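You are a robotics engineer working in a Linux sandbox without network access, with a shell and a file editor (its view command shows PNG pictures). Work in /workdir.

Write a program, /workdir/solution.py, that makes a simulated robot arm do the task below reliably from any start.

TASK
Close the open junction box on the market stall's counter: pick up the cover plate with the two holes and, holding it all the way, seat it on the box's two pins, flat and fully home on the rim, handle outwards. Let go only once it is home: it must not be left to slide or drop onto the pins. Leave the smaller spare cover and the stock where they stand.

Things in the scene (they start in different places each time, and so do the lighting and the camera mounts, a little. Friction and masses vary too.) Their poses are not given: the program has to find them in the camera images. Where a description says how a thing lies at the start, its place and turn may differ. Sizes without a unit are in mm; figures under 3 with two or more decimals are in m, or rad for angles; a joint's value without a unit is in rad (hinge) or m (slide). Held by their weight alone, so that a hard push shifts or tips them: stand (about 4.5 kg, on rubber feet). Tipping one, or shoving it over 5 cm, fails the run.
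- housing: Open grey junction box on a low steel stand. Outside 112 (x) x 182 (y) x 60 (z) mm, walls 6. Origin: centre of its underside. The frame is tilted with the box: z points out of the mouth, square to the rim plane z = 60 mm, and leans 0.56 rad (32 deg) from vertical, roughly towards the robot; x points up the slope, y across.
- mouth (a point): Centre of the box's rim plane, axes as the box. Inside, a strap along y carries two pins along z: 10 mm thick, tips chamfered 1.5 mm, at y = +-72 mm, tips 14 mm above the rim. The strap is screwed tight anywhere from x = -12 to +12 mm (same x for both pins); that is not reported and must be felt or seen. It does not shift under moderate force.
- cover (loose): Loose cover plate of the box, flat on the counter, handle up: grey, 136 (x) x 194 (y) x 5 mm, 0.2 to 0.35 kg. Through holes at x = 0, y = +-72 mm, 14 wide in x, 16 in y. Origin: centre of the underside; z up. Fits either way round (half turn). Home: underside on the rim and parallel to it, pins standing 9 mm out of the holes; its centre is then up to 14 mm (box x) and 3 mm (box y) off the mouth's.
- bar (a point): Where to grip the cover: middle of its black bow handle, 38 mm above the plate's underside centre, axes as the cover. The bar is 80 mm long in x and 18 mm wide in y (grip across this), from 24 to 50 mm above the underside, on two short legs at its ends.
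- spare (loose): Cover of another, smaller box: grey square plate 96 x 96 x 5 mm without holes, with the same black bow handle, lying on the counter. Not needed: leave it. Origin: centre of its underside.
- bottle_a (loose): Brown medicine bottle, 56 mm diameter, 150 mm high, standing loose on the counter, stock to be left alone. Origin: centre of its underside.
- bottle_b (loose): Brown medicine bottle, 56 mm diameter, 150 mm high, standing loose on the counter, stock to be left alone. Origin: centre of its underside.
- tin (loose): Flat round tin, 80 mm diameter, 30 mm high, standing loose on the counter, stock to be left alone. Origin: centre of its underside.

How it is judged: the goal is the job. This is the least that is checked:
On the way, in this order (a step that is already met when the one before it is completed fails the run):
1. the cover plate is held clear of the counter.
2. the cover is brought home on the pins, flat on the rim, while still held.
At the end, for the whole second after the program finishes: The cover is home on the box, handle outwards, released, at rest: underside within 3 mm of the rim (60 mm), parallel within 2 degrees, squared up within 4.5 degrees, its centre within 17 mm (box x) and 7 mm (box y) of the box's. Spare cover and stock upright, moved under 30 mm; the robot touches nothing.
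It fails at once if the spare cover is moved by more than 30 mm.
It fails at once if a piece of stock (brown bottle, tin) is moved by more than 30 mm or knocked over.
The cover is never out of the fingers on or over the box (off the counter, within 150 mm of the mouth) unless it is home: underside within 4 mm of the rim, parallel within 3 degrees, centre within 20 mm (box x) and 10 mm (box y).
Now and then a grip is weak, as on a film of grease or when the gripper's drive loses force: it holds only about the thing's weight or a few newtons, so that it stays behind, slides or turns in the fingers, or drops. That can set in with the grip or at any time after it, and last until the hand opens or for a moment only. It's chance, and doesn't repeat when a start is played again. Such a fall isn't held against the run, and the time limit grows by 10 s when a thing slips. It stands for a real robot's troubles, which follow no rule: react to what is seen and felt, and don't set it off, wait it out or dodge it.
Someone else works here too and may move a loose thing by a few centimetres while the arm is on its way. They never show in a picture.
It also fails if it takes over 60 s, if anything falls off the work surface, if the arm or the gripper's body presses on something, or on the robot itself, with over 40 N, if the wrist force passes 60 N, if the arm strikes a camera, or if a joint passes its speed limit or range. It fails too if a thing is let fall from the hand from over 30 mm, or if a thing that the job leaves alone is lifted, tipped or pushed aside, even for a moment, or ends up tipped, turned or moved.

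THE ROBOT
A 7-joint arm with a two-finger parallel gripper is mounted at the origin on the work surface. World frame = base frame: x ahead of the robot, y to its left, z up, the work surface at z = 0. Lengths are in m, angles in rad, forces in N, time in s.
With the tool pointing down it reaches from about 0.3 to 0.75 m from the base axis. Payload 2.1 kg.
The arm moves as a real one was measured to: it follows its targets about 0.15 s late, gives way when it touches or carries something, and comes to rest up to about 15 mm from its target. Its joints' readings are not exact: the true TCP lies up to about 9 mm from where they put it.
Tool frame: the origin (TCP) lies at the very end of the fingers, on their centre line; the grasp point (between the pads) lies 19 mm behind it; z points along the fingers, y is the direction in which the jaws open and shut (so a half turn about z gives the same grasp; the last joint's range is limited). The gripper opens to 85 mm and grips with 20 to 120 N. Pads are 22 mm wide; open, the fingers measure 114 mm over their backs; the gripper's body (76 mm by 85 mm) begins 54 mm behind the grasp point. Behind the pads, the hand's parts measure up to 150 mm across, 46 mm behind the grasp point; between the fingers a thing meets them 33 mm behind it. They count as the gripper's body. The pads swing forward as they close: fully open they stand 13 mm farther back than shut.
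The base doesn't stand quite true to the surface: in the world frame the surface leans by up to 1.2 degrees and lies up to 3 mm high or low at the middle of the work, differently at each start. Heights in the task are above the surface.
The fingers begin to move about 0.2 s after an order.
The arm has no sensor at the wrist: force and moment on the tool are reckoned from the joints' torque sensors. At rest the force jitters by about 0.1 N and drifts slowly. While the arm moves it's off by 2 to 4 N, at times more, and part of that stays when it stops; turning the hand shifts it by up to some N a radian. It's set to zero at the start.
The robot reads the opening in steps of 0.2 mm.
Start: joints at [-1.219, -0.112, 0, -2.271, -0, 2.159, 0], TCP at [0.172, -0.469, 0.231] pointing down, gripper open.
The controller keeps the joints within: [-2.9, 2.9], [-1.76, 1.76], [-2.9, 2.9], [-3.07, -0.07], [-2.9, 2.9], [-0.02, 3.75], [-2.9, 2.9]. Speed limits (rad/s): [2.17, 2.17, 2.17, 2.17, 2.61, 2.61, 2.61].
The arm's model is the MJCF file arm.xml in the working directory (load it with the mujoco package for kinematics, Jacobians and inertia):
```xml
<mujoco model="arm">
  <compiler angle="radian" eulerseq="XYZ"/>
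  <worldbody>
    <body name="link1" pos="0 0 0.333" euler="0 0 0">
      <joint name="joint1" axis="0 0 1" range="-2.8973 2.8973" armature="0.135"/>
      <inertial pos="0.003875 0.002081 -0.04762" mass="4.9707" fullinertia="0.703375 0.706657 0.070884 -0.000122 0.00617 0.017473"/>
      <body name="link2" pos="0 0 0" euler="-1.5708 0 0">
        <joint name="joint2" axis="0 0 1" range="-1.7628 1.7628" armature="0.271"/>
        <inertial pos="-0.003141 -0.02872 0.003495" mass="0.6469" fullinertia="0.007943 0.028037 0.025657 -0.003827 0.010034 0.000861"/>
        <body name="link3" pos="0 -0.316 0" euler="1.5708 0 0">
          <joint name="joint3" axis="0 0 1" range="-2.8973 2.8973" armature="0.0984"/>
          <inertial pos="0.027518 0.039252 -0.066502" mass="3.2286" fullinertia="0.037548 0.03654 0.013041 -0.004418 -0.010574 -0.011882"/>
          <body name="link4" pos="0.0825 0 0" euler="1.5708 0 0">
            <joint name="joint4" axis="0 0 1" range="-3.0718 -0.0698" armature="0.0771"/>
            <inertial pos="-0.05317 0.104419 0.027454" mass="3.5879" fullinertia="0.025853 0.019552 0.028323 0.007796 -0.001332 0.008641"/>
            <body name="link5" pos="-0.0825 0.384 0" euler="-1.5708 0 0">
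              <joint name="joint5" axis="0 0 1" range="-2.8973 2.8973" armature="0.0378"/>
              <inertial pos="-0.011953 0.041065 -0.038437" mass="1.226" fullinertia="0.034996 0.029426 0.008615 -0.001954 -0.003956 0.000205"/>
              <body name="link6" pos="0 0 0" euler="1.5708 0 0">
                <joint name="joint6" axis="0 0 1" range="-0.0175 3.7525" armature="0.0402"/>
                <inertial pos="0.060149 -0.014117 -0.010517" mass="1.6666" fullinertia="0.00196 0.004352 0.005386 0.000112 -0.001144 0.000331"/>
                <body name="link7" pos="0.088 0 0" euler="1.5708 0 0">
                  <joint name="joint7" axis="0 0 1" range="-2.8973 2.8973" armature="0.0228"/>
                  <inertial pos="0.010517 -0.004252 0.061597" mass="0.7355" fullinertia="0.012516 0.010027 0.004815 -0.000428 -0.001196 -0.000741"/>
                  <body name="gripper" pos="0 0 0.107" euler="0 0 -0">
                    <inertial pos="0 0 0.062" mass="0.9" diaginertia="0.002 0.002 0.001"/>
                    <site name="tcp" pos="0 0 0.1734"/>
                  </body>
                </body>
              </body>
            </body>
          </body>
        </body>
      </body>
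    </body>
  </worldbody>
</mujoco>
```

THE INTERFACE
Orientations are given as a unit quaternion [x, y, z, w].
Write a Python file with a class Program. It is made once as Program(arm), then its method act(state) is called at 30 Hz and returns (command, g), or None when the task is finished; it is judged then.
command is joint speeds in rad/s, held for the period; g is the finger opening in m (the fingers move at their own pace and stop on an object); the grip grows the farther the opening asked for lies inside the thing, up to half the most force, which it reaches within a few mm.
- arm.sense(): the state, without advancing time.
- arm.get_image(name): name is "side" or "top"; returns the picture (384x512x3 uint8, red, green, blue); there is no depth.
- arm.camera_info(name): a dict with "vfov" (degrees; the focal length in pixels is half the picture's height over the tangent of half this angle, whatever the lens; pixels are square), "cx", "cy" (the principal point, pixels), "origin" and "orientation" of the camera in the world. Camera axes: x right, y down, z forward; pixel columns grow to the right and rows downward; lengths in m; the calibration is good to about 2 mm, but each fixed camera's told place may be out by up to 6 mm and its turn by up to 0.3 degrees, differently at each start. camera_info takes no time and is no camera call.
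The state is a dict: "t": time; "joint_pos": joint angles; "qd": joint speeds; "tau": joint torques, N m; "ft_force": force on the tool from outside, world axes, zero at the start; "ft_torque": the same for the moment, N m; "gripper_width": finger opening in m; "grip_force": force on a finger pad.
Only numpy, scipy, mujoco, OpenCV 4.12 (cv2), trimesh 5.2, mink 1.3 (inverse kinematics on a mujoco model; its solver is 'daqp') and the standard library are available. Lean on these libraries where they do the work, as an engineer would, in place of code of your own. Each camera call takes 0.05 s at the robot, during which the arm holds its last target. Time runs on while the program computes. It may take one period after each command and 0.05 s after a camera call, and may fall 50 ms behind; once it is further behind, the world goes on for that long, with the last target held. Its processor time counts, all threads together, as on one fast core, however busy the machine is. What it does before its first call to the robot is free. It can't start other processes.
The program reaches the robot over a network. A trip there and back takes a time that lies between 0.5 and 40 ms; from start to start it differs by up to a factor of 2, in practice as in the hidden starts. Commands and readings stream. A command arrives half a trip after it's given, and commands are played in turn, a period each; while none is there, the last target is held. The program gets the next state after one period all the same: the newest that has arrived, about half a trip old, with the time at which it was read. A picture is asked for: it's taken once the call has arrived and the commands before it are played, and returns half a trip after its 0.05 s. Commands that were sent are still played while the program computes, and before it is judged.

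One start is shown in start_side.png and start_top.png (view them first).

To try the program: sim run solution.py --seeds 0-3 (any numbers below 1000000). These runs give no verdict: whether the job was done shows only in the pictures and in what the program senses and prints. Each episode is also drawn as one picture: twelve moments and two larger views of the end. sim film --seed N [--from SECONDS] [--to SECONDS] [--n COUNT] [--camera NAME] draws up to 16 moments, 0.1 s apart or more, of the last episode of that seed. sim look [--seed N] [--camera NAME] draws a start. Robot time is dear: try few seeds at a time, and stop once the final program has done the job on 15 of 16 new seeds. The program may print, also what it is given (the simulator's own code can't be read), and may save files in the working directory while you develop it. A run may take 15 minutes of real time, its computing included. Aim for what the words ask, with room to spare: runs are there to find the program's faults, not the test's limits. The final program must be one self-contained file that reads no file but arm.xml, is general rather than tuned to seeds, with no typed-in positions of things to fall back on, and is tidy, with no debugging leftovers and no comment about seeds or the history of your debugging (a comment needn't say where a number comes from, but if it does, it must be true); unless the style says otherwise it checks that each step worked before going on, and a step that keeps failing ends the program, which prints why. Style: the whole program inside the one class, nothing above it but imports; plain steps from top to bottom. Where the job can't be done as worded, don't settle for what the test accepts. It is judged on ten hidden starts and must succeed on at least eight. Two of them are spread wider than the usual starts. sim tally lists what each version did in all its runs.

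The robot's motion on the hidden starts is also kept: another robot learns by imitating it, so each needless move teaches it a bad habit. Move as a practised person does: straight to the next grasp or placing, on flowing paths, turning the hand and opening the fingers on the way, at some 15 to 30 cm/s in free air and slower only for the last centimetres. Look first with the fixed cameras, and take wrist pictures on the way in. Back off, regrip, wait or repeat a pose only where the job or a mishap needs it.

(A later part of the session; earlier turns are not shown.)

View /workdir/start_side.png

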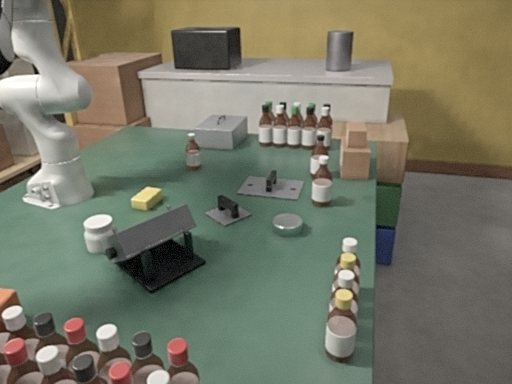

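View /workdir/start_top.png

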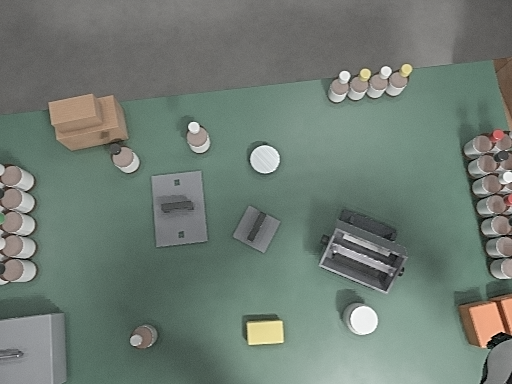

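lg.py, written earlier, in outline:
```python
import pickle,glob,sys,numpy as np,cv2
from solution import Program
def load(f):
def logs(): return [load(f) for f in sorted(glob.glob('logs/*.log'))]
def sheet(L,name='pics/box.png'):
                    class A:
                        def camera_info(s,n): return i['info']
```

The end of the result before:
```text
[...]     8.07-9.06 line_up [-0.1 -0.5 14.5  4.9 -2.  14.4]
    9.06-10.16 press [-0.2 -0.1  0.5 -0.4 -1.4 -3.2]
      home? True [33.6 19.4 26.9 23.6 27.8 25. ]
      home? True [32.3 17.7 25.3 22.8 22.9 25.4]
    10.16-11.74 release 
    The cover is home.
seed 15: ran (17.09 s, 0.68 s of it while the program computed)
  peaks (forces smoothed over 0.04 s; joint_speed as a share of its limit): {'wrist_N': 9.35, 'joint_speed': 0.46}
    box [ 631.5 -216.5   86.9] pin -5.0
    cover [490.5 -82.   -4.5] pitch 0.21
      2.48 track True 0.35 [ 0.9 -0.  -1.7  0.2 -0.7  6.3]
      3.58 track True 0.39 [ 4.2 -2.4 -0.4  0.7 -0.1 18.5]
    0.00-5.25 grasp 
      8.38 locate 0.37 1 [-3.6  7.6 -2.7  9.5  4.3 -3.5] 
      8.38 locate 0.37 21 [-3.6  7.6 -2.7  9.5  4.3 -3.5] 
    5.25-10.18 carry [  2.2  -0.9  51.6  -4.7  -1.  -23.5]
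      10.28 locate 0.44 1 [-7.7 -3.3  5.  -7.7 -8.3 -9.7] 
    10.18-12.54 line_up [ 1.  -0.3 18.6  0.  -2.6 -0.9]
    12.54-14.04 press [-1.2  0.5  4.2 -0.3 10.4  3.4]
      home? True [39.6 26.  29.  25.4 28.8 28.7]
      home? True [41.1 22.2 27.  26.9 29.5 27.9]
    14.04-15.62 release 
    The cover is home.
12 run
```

```bash
cd /workdir; cp logs/*.log keep/; cat >> lg.py <<'E'
def pick(L,x,y): return [R for R in L if np.hypot(*([t for k,t in R if k=='t'][0]['box'][:2,3]*1e3-[x,y]))<3][0]
E
python - <<'E'
from lg import *
L=logs();S=[pick(L,*b) for b in((406,-235),(364,-342),(593.5,-273.5),(631.5,-216.5))]
for R in S:
    k=[i for i,(a,x) in enumerate(R) if a=='p']
    for n,i in enumerate(k):
        if n and abs(R[i][1]-R[k[n-1]][1]).max()<1e-9 and R[i-1][0]=='p': R[i]=('x',0)
sheet(S)
trace(S[0],7.5,11,2);print();trace(S[2],9.2,13.3,3);print();trace(S[3],5,15,4)
E
```

View /workdir/pics/box.png

```text
7.53 carry   [-0.7 -2.6 65.8  0.6 -7.9  0.4] e [  1.4   2.6 -29.9] tr [ 6.1  1.6 -1. ] F [-3.7 -2.4 -1.5] 17.2 60
7.59 carry   [-3.  -1.2 56.5  0.9 -6.7  2.7] e [  3.1   1.3 -22.4] tr [ 7.2  1.7 -1.7] F [-4.3 -2.  -1.4] 17.2 60
7.66 line_up [-4.9  0.3 48.3  1.8 -5.   5.3] e [  5.   -0.2 -16.9] tr [ 8.5  1.5 -2. ] F [-3.9 -0.8 -0.9] 17.2 60
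8.03 line_up [ 1.4 -3.  35.  -9.2 37.1 -2.4] e [-2.   2.8 -6.9] tr [ 9.3  1.5 -1.7] F [-5.  -0.7 -0.3] 17.2 60
8.10 line_up [ 1.6 -3.  35.  -9.2 36.7 -2.4] e [-2.2  2.8 -9.6] tr [ 9.4  1.6 -1.4] F [-4.9 -0.9 -0.1] 17.2 60
8.17 line_up [ 2.2 -2.8 34.9 -8.3 34.2 -4.3] e [ -2.8   2.6 -12. ] tr [ 9.3  1.7 -1.5] F [-5.4 -1.4 -0.2] 17.2 60
8.23 line_up [ 3.8 -1.9 33.6 -4.7 24.2 -5.3] e [ -4.2   1.7 -13.3] tr [ 8.7  1.7 -1.8] F [-3.7 -1.6 -0.2] 17.2 60
8.30 line_up [ 3.9 -0.2 30.9  0.3 11.5 -4.2] e [ -4.1   0.1 -13. ] tr [ 8.1  1.6 -2. ] F [-5.1 -0.8 -1.2] 17.2 60
8.37 line_up [ 2.1  1.4 27.3  3.5  4.9 -2.1] e [-2.2 -1.3 -9.4] tr [ 7.7  1.2 -2.2] F [-5.6 -0.7 -0.9] 17.2 60
8.43 line_up [ 0.3  2.2 23.7  4.6  2.8 -0.7] e [-0.3 -2.2 -5.8] tr [ 7.8  0.7 -2.2] F [-5.6 -0.1 -0.7] 17.2 60
8.50 line_up [-0.9  2.3 20.4  4.2  1.7  0.1] e [ 0.8 -2.2 -2.5] tr [ 8.2  0.3 -2. ] F [-5.2 -0.6 -1. ] 17.2 60
8.57 line_up [-1.8  1.8 17.8  3.   0.7  0.4] e [ 1.8 -1.8  0.2] tr [ 8.6  0.  -1.6] F [-5.1 -0.4 -0.1] 17.2 60
8.63 line_up [-1.3  1.4 16.6  2.2 -2.5  3.2] e [ 1.4 -1.3  1.4] tr [ 8.9 -0.1 -1.2] F [-5.   0.4  4.5] 17.2 61
8.70 line_up [-1.2  1.3 16.6  2.7 -2.9  5. ] e [ 1.2 -1.2  1.4] tr [ 9.  -0.3 -0.9] F [-5.6  0.4  4.1] 17.2 61
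8.77 line_up [-1.1  1.3 16.6  2.7 -3.   5.2] e [ 1.2 -1.2  1.4] tr [ 9.2 -0.6 -0.7] F [-5.9  0.4  4. ] 17.2 61
8.83 line_up [-1.   1.3 16.6  2.7 -3.1  5.2] e [ 1.1 -1.2  1.4] tr [ 9.4 -0.8 -0.5] F [-6.   0.2  4.1] 17.2 61
8.90 line_up [-0.9  1.3 16.7  2.7 -3.2  5.2] e [ 1.  -1.2  1.4] tr [ 9.6 -1.  -0.2] F [-5.9 -0.1  3.6] 17.2 61
8.97 line_up [-0.7  1.3 16.7  2.6 -3.6  5.2] e [ 0.7 -1.2  1.4] tr [ 9.7 -1.2  0. ] F [-5.8  0.3  2.6] 17.2 60
9.03 press   [-0.1  1.2 16.8  2.5 -4.5  5.2] e [ 0.1 -1.1  0.3] tr [ 9.7 -1.4  0.2] F [-5.5  0.4 -0. ] 17.2 60
9.10 press   [ 0.8  1.  16.9  2.3 -5.7  5.2] e [-0.7 -0.9 -1.8] tr [ 9.5 -1.5  0.2] F [-4.9 -0.2 -0.9] 17.2 60
9.17 press   [ 1.3  0.9 17.   2.1 -6.5  5.1] e [-1.2 -0.8 -3.9] tr [ 9.2 -1.7  0.2] F [-5.2 -0.4 -0.9] 17.2 60
9.23 press   [ 1.4  0.7 17.   2.  -6.6  4.8] e [-1.3 -0.6 -5.9] tr [ 8.9 -1.8  0.2] F [-5.4 -0.7 -1.1] 17.2 60
9.30 press   [ 1.3  0.6 16.9  1.9 -6.5  4. ] e [-1.2 -0.5 -7.8] tr [ 8.7 -1.8  0.2] F [-5.  -1.1 -1.2] 17.2 60
9.37 press   [ 0.7  0.6 16.6  1.9 -5.3  1.9] e [-0.6 -0.5 -9.5] tr [ 8.7 -1.9  0.2] F [-4.7 -1.3 -1.5] 17.2 60
9.43 press   [-0.   0.5 15.8  1.8 -4.1 -0.9] e [  0.1  -0.5 -10.7] tr [ 8.8 -2.   0.2] F [-3.8 -1.6 -0.3] 17.2 60
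9.50 press   [ 0.2  0.  14.6  0.7 -5.4 -4. ] e [ -0.1  -0.1 -11.6] tr [ 8.8 -2.   0.2] F [-3.6 -2.3 -1.8] 17.2 60
9.57 press   [ 0.1 -0.4 13.  -0.3 -5.5 -6.4] e [ -0.    0.3 -11.9] tr [ 8.7 -1.9  0.2] F [-2.7 -1.5 -1.3] 17.2 60
9.63 press   [ 0.1 -0.9 11.  -1.4 -5.4 -8.3] e [ -0.    0.8 -11.9] tr [ 8.7 -1.7  0.2] F [-2.9 -1.7 -1.6] 17.2 60
9.70 press   [ 0.1 -1.5  8.9 -2.1 -5.2 -8.6] e [ -0.    1.3 -11.8] tr [ 8.7 -1.5  0.2] F [-3.1 -1.4 -1.5] 17.2 60
9.77 press   [ 0.1 -1.9  6.7 -2.6 -4.9 -8.3] e [ -2.    1.7 -11.6] tr [ 8.7 -1.3  0.2] F [-3.3 -1.5 -1.6] 17.2 60
9.83 press   [ 0.9 -1.9  5.7 -2.4 -5.6 -6.8] e [-2.8  1.8 -9.2] tr [ 8.7 -1.3  0.2] F [-6.  -0.9 19.1] 17.2 62
9.90 press   [ 0.9 -1.9  5.7 -2.  -5.7 -6.2] e [-2.8  1.8 -7.5] tr [ 8.7 -1.3  0.2] F [-6.4 -0.4 18.8] 17.2 62
9.97 release [ 0.8 -1.9  5.7 -1.4 -5.8 -6.2] e [-2.7  1.8 -0.9] tr [ 8.7 -1.3  0.2] F [-6.  -0.3 19.1] 17.2 62
10.18 release [ 0.8 -1.9  5.7 -0.8 -6.  -6.2] e [-2.7  1.8 -0.9] tr [ 8.7 -1.3  0.2] F [-5.6  0.1 19.5] 17.2 62
10.24 release [ 379.4 -227.1  110.4] e [-2.7  1.8 -0.9] tr [ 8.7 -1.3  0.2] F [-5.7  0.  19.3] 17.2 62
10.31 release [ 379.3 -227.   110.4] e [-2.7  1.7 -1. ] tr [ 8.7 -1.3  0.2] F [-6.1 -0.8 15.5] 17.2 62
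10.38 release [ 379.2 -226.9  110.5] e [-2.6  1.7 -1.2] tr [ 8.7 -1.3  0.2] F [-6.1 -1.4 10.9] 17.2 62
10.44 release [ 379.1 -226.9  110.5] e [-2.5  1.7 -1.2] tr [ 8.7 -1.3  0.2] F [-4.3 -1.7  0.8] 18.6 0
10.51 release [ 379.6 -227.2  110.8] e [-3.1  1.8 -1.1] tr [ 8.7 -1.3  0.2] F [-3.1 -1.   1.4] 28.2 0
10.57 release [ 379.8 -227.2  110.9] e [-2.5  1.8  2.1] tr [ 7.7 -0.8 -0.2] F [-3.  -1.1  1.5] 38.1 0
10.64 release [ 379.9 -227.3  111. ] e [-0.4  1.7  9.5] tr [ 7.  -0.4 -0.4] F [-3.3 -1.5  1.7] 48.0 0
10.71 release [ 379.9 -227.2  111. ] e [ 2.9  1.6 21.3] tr [ 6.4 -0.1 -0.5] F [-3.2 -1.4  1.8] 54.9 0
10.78 release [ 380.  -227.1  111. ] e [ 6.2  1.4 33.1] tr [ 6.1  0.1 -0.3] F [-3.6 -1.3  1.4] 55.1 0
10.84 release [ 380.4 -227.3  111.9] e [ 8.1  1.4 42.4] tr [5.9 0.2 0.3] F [-3.7 -1.3  0.8] 55.1 0
10.91 release [ 382.1 -228.1  115.9] e [ 6.8  1.5 48.3] tr [5.5 0.4 1.2] F [-4.6 -3.2  0.4] 55.1 0
10.97 release [ 383.5 -228.   123.2] e [ 3.9  0.9 49.8] tr [4.9 0.5 2.4] F [-5.  -2.8 -0.1] 55.1 0

9.22 carry   [-3.9 -1.7 56.1 -4.   1.7 -8.2] e [  3.9   1.7 -22.2] tr [ 6.5  5.7 -0.9] F [-0.4 -2.4 -1.5] 17.4 58
9.32 line_up [ -8.5   3.   42.9   3.  -10.9 -25.7] e [  8.9  -2.7 -13. ] tr [ 8.4  4.8 -0.6] F [-1.3 -0.6 -0.6] 17.4 58
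9.56 line_up [ -5.1   4.2  31.5   5.3 -13.6 -23.8] e [ 5.5 -3.9 -5.6] tr [9.2 3.4 0. ] F [-1.1 -2.3 -1.5] 17.4 58
9.66 line_up [ -2.2   4.4  31.7   6.3 -17.5 -20.5] e [ 2.7 -4.1 -9.8] tr [ 9.2  2.3 -0.2] F [-1.6 -2.3 -1.1] 17.4 58
9.76 line_up [  2.4   4.6  31.1   8.1 -23.2 -14.1] e [ -1.9  -4.3 -13.2] tr [ 8.3  1.2 -1.1] F [-1.6 -2.4  0.2] 17.4 58
9.86 line_up [  4.5   4.3  27.9   8.7 -23.7 -10.1] e [ -4.   -4.  -10.1] tr [ 7.   0.2 -2.1] F [-1.2 -2.3  0.1] 17.4 58
9.96 line_up [  2.9   3.2  22.5   7.9 -17.8  -8.3] e [-2.6 -3.  -4.6] tr [ 6.4 -0.6 -2.5] F [-2.7 -1.1 -0.3] 17.4 58
10.06 line_up [  1.1   2.3  17.1   6.9 -11.7  -7.4] e [-0.8 -2.1  0.8] tr [ 6.3 -1.1 -1.8] F [-2.4 -1.2 -2.2] 17.4 58
10.16 line_up [ 1.1  1.9 14.1  6.4 -9.8 -7. ] e [-0.9 -1.7  3.8] tr [ 6.2 -1.5 -0.6] F [-2.7 -0.3 -2.9] 17.4 58
10.26 line_up [  2.7   2.   13.9   6.5 -11.8  -6.6] e [-2.4 -1.8  4. ] tr [ 5.4 -2.   0.6] F [-3.1  0.2 -2.5] 17.4 59
10.36 line_up [  4.    1.9  14.3   6.2 -12.9  -4.4] e [-3.7 -1.8  3.6] tr [ 4.3 -2.5  1.5] F [-2.5 -0.1 -2.3] 17.4 59
10.46 line_up [  3.7   1.6  14.4   5.4 -10.4  -1.5] e [-3.5 -1.5  3.5] tr [ 3.3 -2.8  2.4] F [-2.4  0.  -2.5] 17.4 59
10.56 line_up [ 2.6  1.  14.3  4.3 -6.9  1.1] e [-2.5 -1.   3.6] tr [ 2.7 -3.1  3.4] F [-2.3 -0.7 -2.1] 17.4 59
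10.66 line_up [ 1.7  0.6 14.3  3.5 -4.1  3.1] e [-1.6 -0.6  3.7] tr [ 2.3 -3.2  4.5] F [-2.1 -0.3 -2.2] 17.4 59
10.76 line_up [ 1.3  0.4 14.3  3.  -2.6  4.5] e [-1.2 -0.4  3.7] tr [ 2.  -3.3  5.5] F [-2.  -0.9 -1.8] 17.4 59
10.86 line_up [ 1.2  0.3 14.8  2.7 -1.6  5.4] e [-1.2 -0.3  3.2] tr [ 1.7 -3.4  6.3] F [-1.9 -1.3 -1.9] 17.4 58
10.96 line_up [ 1.4  0.2 15.7  2.5 -0.8  5.8] e [-1.4 -0.2  2.3] tr [ 1.3 -3.4  6.9] F [-2.2 -2.2 -1.7] 17.4 58
11.06 line_up [ 1.7  0.2 16.6  2.3 -0.1  6. ] e [-1.7 -0.2  1.4] tr [ 0.8 -3.5  7.2] F [-2.4 -1.8 -2. ] 17.4 58
11.16 line_up [ 1.8  0.1 17.2  2.2  0.5  6.1] e [-1.9 -0.1  0.8] tr [ 0.3 -3.5  7.4] F [-2.5 -2.3 -2. ] 17.4 58
11.26 line_up [ 1.8  0.  17.4  2.1  1.1  6.2] e [-1.8 -0.1  0.6] tr [-0.2 -3.5  7.6] F [-2.4 -2.5 -2.3] 17.4 58
11.36 line_up [ 1.6 -0.  17.4  2.   1.5  6.2] e [-1.7 -0.   0.6] tr [-0.6 -3.5  7.7] F [-2.7 -2.6 -2.1] 17.4 58
11.46 line_up [ 1.6 -0.  17.4  1.9  1.6  6.2] e [-1.7  0.   0.7] tr [-1.1 -3.5  7.9] F [-2.5 -2.5 -2. ] 17.4 58
11.56 line_up [ 1.6 -0.  17.4  1.9  1.6  6.2] e [-1.7  0.   0.7] tr [-1.5 -3.5  8.1] F [-2.4 -2.7 -1.9] 17.4 58
11.66 line_up [ 1.4 -0.1 17.3  1.9  1.9  6.2] e [-1.4  0.   0.7] tr [-1.9 -3.5  8.3] F [-2.5 -2.1 -2. ] 17.4 58
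11.76 line_up [ 0.8 -0.1 17.2  1.9  2.8  6.3] e [-0.9  0.1  0.8] tr [-2.2 -3.5  8.5] F [-2.6 -2.2 -1.5] 17.4 58
11.86 press   [ 0.2 -0.1 17.2  1.8  3.6  6.3] e [-0.3  0.1 -2.1] tr [-2.2 -3.4  8.5] F [-2.1 -2.1 -1.3] 17.4 58
11.96 press   [-0.2 -0.2 17.3  1.8  4.   6.3] e [ 0.1  0.1 -5.3] tr [-2.1 -3.4  8.5] F [-2.2 -1.7 -1. ] 17.4 58
12.06 press   [-0.6 -0.3 17.3  1.7  4.5  6.2] e [ 0.5  0.2 -8.2] tr [-2.  -3.3  8.5] F [-1.8 -1.8 -1.4] 17.4 58
12.16 press   [-1.2 -0.5 17.1  1.4  5.5  6. ] e [  1.1   0.5 -11.1] tr [-1.7 -3.2  8.5] F [-1.8 -1.8 -1.8] 17.4 58
12.26 press   [-2.  -0.7 16.9  1.1  6.7  5.9] e [  1.8   0.7 -13.8] tr [-1.2 -3.   8.5] F [-1.8 -2.1 -1.6] 17.4 58
12.36 press   [-3.3 -0.9 15.8  0.9  9.1  5.9] e [  3.1   0.8 -15.7] tr [-0.4 -2.8  8.5] F [-1.6 -1.9 -1.4] 17.4 58
12.46 press   [-5.6 -1.  14.   0.6 13.3  5.9] e [  5.3   0.9 -16.9] tr [ 1.1 -2.5  8.5] F [-2.1 -2.  -1.2] 17.4 58
12.56 press   [-6.2 -1.  12.4  0.2 15.2  5. ] e [  5.9   0.9 -17.9] tr [ 2.9 -2.3  8.5] F [-2.  -1.6  0.1] 17.4 59
12.66 press   [-4.7 -0.8 10.7  0.1 14.3  4.3] e [  4.4   0.8 -19.1] tr [ 3.9 -2.1  8.5] F [-3.5 -1.2 -0.5] 17.4 58
12.76 press   [-4.  -0.7  7.6 -0.2 15.4  3.6] e [  3.7   0.7 -18.9] tr [ 4.8 -1.9  8.5] F [-3.4 -0.9 -0.2] 17.4 58
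12.86 press   [-3.4 -0.6  4.1 -0.6 16.7  2.9] e [  1.    0.6 -18.3] tr [ 4.8 -1.9  8.5] F [-3.5 -0.2 -1.2] 17.4 58
12.96 press   [-2.9 -0.5  0.8 -0.9 18.   2.4] e [  0.5   0.5 -17.9] tr [ 4.8 -1.9  8.5] F [-3.2 -0.3 -0.4] 17.4 58
13.06 press   [-2.7 -0.5  0.5 -0.9 17.9  2.3] e [  0.3   0.4 -16.7] tr [ 4.8 -1.9  8.5] F [-5.4  0.3  8.3] 17.4 60
13.16 release [-2.7 -0.5  0.5 -0.9 18.   2.3] e [ 0.4  0.4 -0.8] tr [ 4.8 -1.9  8.5] F [-5.7  0.   8.9] 17.4 60

5.02 grasp   [496.7 -88.6  16.8] e [-1.7  0.4 -0.9] tr [ 7.5 -2.2  0.6] F [-2.8 -1.8  1.1] 51.5 0
5.15 grasp   [496.6 -88.9  16.8] e [-1.6  0.7 -1. ] tr [ 7.5 -2.2  0.6] F [-2.8 -2.2  1.6] 30.8 0
5.28 carry   [-199.2   35.7   23.5  555.1  395.2 1923.3] e [-0.9 -0.5  3. ] tr [ 5.7  2.1 -3.6] F [-0.2 -2.7 -0.2] 17.2 59
5.42 carry   [-199.4   35.6   23.3  555.4  395.7 1923.2] e [ 5.4 -0.3 12.3] tr [ 4.8  1.9 -3.4] F [ 0.3 -3.4  2.7] 17.2 60
5.55 carry   [-199.3   35.7   23.3  555.2  395.4 1923.2] e [11.3 -0.1 21.5] tr [ 4.8  1.8 -2.2] F [-1.4 -3.2 -0.2] 17.2 59
5.68 carry   [-195.6   36.9   25.1  551.3  388.2 1923.6] e [13.8 -1.1 28.9] tr [5.4 1.5 0.6] F [-1.9 -3.5 -1.3] 17.2 59
5.82 carry   [-184.3   40.    31.4  538.8  368.4 1924.5] e [ 8.9 -3.8 31.5] tr [4.9 0.4 4.1] F [-3.6 -5.7 -0. ] 17.2 59
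5.95 carry   [-173.6   40.    43.1  526.2  368.2 1921.9] e [ 4.4 -3.6 28.9] tr [ 2.8 -0.7  7. ] F [-0.6 -5.7 -0.4] 17.2 59
6.08 carry   [-167.3   39.5   56.8  523.8  377.9 1916.1] e [ 4.1 -3.  24.4] tr [ 0.5 -1.7  8.8] F [-1.5 -4.6  1.2] 17.2 59
6.22 carry   [-164.2   38.4   69.4  531.1  387.3 1914.8] e [ 6.9 -1.9 21. ] tr [-1.1 -2.4  9.5] F [-1.6 -2.3  1.9] 17.2 59
6.35 carry   [-160.9   37.4   80.3  539.9  393.4 1916. ] e [ 9.8 -0.8 19.3] tr [-1.9 -2.7  9.8] F [-1.3 -4.3 -0.4] 17.2 59
6.48 carry   [-156.6   36.8   90.1  547.1  395.8 1917.8] e [11.8 -0.2 18.5] tr [-2.2 -2.8 10. ] F [-2.1 -2.8  0.4] 17.2 59
6.62 carry   [-151.7   36.4   99.6  552.2  395.8 1919.4] e [13.5  0.3 17.7] tr [-2.1 -2.7 10. ] F [-1.1 -4.   0.8] 17.2 59
6.75 carry   [-146.5   35.9  109.2  555.2  394.2 1920.7] e [15.4  0.6 16.6] tr [-1.6 -2.5  9.9] F [-0.9 -3.3  0.7] 17.2 59
6.88 carry   [-140.8   35.4  118.6  556.5  392.4 1921.6] e [16.8  0.9 15.5] tr [-0.8 -2.1  9.5] F [-1.2 -3.9  1.8] 17.2 59
7.02 carry   [-133.2   35.3  127.6  556.4  391.6 1922.3] e [17.1  0.6 14.2] tr [-0.1 -1.7  9. ] F [-0.4 -4.1  1.3] 17.2 59
7.15 carry   [-125.    35.3  135.7  556.2  392.  1922.4] e [17.  -0.1 13.5] tr [ 0.2 -1.4  8.4] F [ 0. -5.  0.] 17.2 59
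7.28 carry   [-116.7   35.2  142.9  555.6  392.9 1919.1] e [17.4 -0.8 13. ] tr [ 0.4 -1.3  8.1] F [-0.8 -4.8 -0.3] 17.2 59
7.42 carry   [-108.3   34.9  149.4  552.9  389.8 1901.3] e [18.3 -1.5 12.3] tr [ 0.5 -1.2  8. ] F [-2.1 -4.6  0.4] 17.2 59
7.55 carry   [ -99.    34.2  155.6  550.3  378.6 1865.6] e [19.1 -1.9 10.4] tr [ 0.6 -1.   8. ] F [-1.3 -3.4  2.5] 17.2 59
7.68 carry   [ -88.5   32.8  161.   529.8  361.4 1789.2] e [19.7 -2.   7.3] tr [ 0.5 -0.8  8. ] F [-2.4 -3.8  1.3] 17.2 59
7.82 carry   [ -77.7   31.7  165.4  494.9  339.6 1678.4] e [20.5 -2.6  2.7] tr [ 0.4 -0.5  7.9] F [-1.6 -3.4  1.2] 17.2 59
7.95 carry   [ -67.4   29.6  168.7  453.6  320.3 1542.7] e [21.7 -2.7 -3.8] tr [ 0.4 -0.2  7.7] F [-2.8 -4.5  0.7] 17.2 59
8.08 carry   [ -58.    25.8  170.6  408.7  305.8 1389.3] e [ 23.   -1.6 -11.2] tr [0.8 0.3 7.2] F [-2.4 -3.4  0.8] 17.2 59
8.22 carry   [ -47.5   22.5  169.1  358.7  282.1 1225.4] e [ 22.6  -1.2 -16.5] tr [1.3 0.9 6.5] F [-2.3 -2.9  2.1] 17.2 59
8.35 carry   [ -34.5   20.   165.5  304.6  246.4 1055.6] e [ 19.2  -1.6 -20.6] tr [1.8 1.5 5.6] F [-2.8 -2.7  1.1] 17.2 59
8.82 carry   [-26.5  20.6 152.2 217.1 190.9 738.5] e [ 13.9  -4.1 -16.2] tr [3.1 2.2 3.3] F [-3.  -2.1  1.3] 17.2 59
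8.95 carry   [-20.9  20.9 149.6 198.1 169.9 669.8] e [ 15.6  -8.  -22.5] tr [3.6 2.1 2.2] F [-3.4 -1.6  1.1] 17.2 59
9.08 carry   [-11.3  17.2 140.5 159.4 131.3 530.8] e [ 12.9  -7.2 -23.6] tr [3.8 2.  1.3] F [-2.6 -1.8  1.1] 17.2 59
9.22 carry   [ -3.8  13.2 129.3 120.8  99.2 381.4] e [ 10.5  -5.9 -23.2] tr [4.2 2.1 0.7] F [-1.9 -2.3  1.1] 17.2 59
9.35 carry   [  2.7  10.2 118.2  80.4  70.1 247.9] e [  7.   -5.3 -23.2] tr [4.7 2.  0.2] F [-3.6 -1.3  0. ] 17.2 59
9.48 carry   [  7.4   7.6 107.2  43.6  44.5 135.5] e [  3.4  -4.8 -23.3] tr [ 5.2  1.8 -0.3] F [-1.6 -1.3  0.9] 17.2 59
9.62 carry   [ 9.9  5.  96.1 15.2 24.1 48.8] e [  0.3  -3.7 -23. ] tr [ 5.8  1.4 -0.7] F [-3.2 -1.1 -0. ] 17.2 59
9.75 carry   [ 9.8  2.9 84.8 -1.8 10.2 -6.8] e [ -1.5  -2.4 -22.5] tr [ 6.6  1.1 -1.1] F [-3.1 -2.   1.1] 17.2 59
9.88 carry   [  7.5   1.1  74.1  -7.2   3.3 -29. ] e [ -2.1  -1.1 -22.3] tr [ 7.6  1.  -1.5] F [-3.1 -1.2  0.3] 17.2 59
10.02 carry   [  4.5  -0.3  64.1  -6.3   0.6 -29.8] e [ -2.1   0.2 -22.5] tr [ 8.8  1.2 -1.9] F [-2.  -0.5  1.2] 17.2 59
10.15 carry   [  2.6  -0.9  54.2  -5.   -0.8 -24.9] e [ -2.4   0.7 -20.2] tr [ 9.7  1.5 -2.6] F [-3.1 -0.2  2.9] 17.2 59
10.28 line_up [ -6.7  -4.1  48.7 -11.7  -9.4 -29.4] e [  7.    4.1 -20.2] tr [10.2  1.8 -3.2] F [-2.5  0.1  1.6] 17.2 59
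10.57 line_up [ -6.9  -3.4  34.1 -10.  -10.3 -24.8] e [  7.2   3.4 -10.9] tr [10.5  2.1 -2.2] F [-3.5 -0.6 -0.1] 17.2 59
10.71 line_up [ -1.   -1.9  32.3  -8.6 -17.  -24.7] e [  1.4   1.9 -14.5] tr [10.1  2.3 -2.8] F [-2.8 -1.1 -0.3] 17.2 59
10.84 line_up [  4.5  -0.3  26.3  -6.7 -20.3 -17.4] e [-4.   0.3 -8.5] tr [ 8.4  2.4 -4. ] F [-3.1 -0.9  1.1] 17.2 59
10.97 line_up [  2.6  -0.3  18.1  -6.  -11.9 -10.2] e [-2.4  0.3 -0.2] tr [ 7.5  2.4 -3.7] F [-3.5 -2.1  1.4] 17.2 59
11.11 line_up [ 0.9 -0.2 13.3 -3.8 -5.5 -4.2] e [-0.8  0.2  4.7] tr [ 7.4  2.5 -1.8] F [-2.9 -2.   0.7] 17.2 59
11.24 line_up [ 2.2  0.1 13.2 -1.1 -6.4 -0.8] e [-2.1 -0.1  4.8] tr [6.7 2.5 0. ] F [-2.  -2.6  1.2] 17.2 59
11.38 line_up [ 3.   0.4 13.3  0.5 -7.1  1.3] e [-2.9 -0.4  4.6] tr [5.5 2.3 1.6] F [-2.2 -3.   0.8] 17.2 59
11.51 line_up [ 2.9  0.7 13.4  1.2 -6.9  1.5] e [-2.8 -0.7  4.6] tr [4.5 2.1 3.3] F [-1.8 -3.   0.7] 17.2 59
11.64 line_up [ 3.   1.  13.5  1.7 -7.   1.1] e [-2.9 -1.   4.4] tr [3.5 1.7 4.9] F [-2.2 -3.1  0.8] 17.2 59
11.78 line_up [ 3.3  1.2 13.8  2.2 -7.5  1.8] e [-3.2 -1.1  4.2] tr [2.4 1.3 6.4] F [-2.9 -2.9  0.3] 17.2 59
11.91 line_up [ 3.3  1.2 13.9  2.4 -7.5  1.8] e [-3.2 -1.2  4. ] tr [1.2 0.9 7.9] F [-2.6 -2.8  0.3] 17.2 59
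12.04 line_up [ 3.2  1.2 14.8  2.5 -7.6  1.3] e [-3.1 -1.1  3.2] tr [0.1 0.5 9.1] F [-2.7 -2.9  0.6] 17.2 59
12.18 line_up [ 3.2  0.8 16.4  2.  -7.3  0.4] e [-3.1 -0.8  1.6] tr [-1.   0.2  9.6] F [-1.6 -3.4  0.6] 17.2 59
12.31 line_up [ 3.4  0.5 18.1  1.6 -7.1 -0.7] e [-3.2 -0.5 -0.1] tr [-2.2 -0.   9.6] F [-1.2 -3.   1. ] 17.2 59
12.44 line_up [ 2.2 -0.  18.7  0.6 -4.6 -1. ] e [-2.1  0.  -0.8] tr [-3.   0.   9.2] F [-1.2 -1.9  1.5] 17.2 59
12.57 press   [ 0.6 -0.3 18.5 -0.1 -2.  -0.9] e [-0.6  0.4 -2.5] tr [-3.2  0.2  9.1] F [-0.9 -2.2  1.5] 17.2 59
12.71 press   [-0.1 -0.3 18.4 -0.3 -0.8 -0.9] e [ 0.1  0.3 -6.4] tr [-3.1  0.3  9.1] F [-0.6 -2.6  1. ] 17.2 59
12.84 press   [-0.3 -0.3 18.4 -0.4 -0.2 -0.8] e [  0.4   0.3 -10.4] tr [-3.   0.4  9.1] F [-0.5 -2.9  0.8] 17.2 59
12.97 press   [-1.1 -0.5 18.2 -0.7  1.  -1.1] e [  1.1   0.5 -14.1] tr [-2.6  0.5  9.1] F [-0.5 -2.4  1.4] 17.2 59
13.11 press   [-3.  -0.7 16.7 -1.3  4.5 -1.1] e [  2.9   0.7 -16.1] tr [-1.7  0.8  9.1] F [ 1.4 -1.9  5.8] 17.2 60
13.24 press   [-2.9 -0.7 16.7 -1.1  4.6 -2.5] e [  2.8   0.7 -18.3] tr [-0.6  1.   9.1] F [ 0.6 -1.7  5.5] 17.2 60
13.38 press   [-2.5 -0.5 16.1 -1.   4.7 -4.3] e [  2.4   0.6 -19.6] tr [0.2 1.2 9.1] F [-0.3 -2.1  6.9] 17.2 60
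13.51 press   [-2.2 -0.4 15.3 -1.   4.9 -5.8] e [  2.1   0.4 -19.2] tr [1.  1.4 9.1] F [-1.3 -1.3 11.4] 17.2 62
13.64 press   [-1.4 -0.  11.8  0.2  5.9  2.3] e [  1.3   0.  -19.3] tr [1.4 1.4 9.1] F [-0.  -1.9  2.1] 17.2 59
13.78 press   [-1.4  0.4  6.6 -0.7  8.8  3.6] e [ -0.8  -0.4 -18. ] tr [1.7 1.3 9.1] F [-1.2 -2.5  0.4] 17.2 59
13.91 press   [-1.1  0.5  4.2 -0.6 10.1  3.3] e [ -1.1  -0.5 -17.9] tr [1.7 1.3 9.1] F [-3.8 -3.5  9.2] 17.2 60
14.04 release [-1.2  0.5  4.2 -0.3 10.4  3.4] e [-1.  -0.5 -0.9] tr [1.7 1.3 9.1] F [-2.6 -3.2 10.4] 17.2 60
14.32 release [ 619.1 -213.3  107.8] e [-1.  -0.5 -0.9] tr [1.7 1.3 9.1] F [-2.3 -3.4 10.6] 17.2 61
14.46 release [ 619.3 -213.2  108.4] e [-1.4 -0.8 -1.3] tr [1.7 1.3 9.1] F [-3.7 -2.9  2.9] 17.2 60
14.59 release [ 619.9 -213.   109.8] e [-2.4 -1.2 -2.3] tr [1.7 1.3 9.1] F [-2.  -1.5  1.7] 26.9 0
14.72 release [ 620.5 -213.2  111.7] e [-0.8 -1.4  7.1] tr [-0.2  0.6  7.4] F [-2.1 -1.9  1.9] 46.8 0
14.86 release [ 620.6 -213.2  112. ] e [ 6.  -1.2 30.3] tr [-1.4  0.1  6.7] F [-2.  -2.2  1.1] 55.1 0
14.99 release [ 621.5 -213.4  117.1] e [ 7.9 -1.4 44.7] tr [-1.9 -0.2  7.7] F [-1.9 -2.1 -0.3] 55.1 0
```

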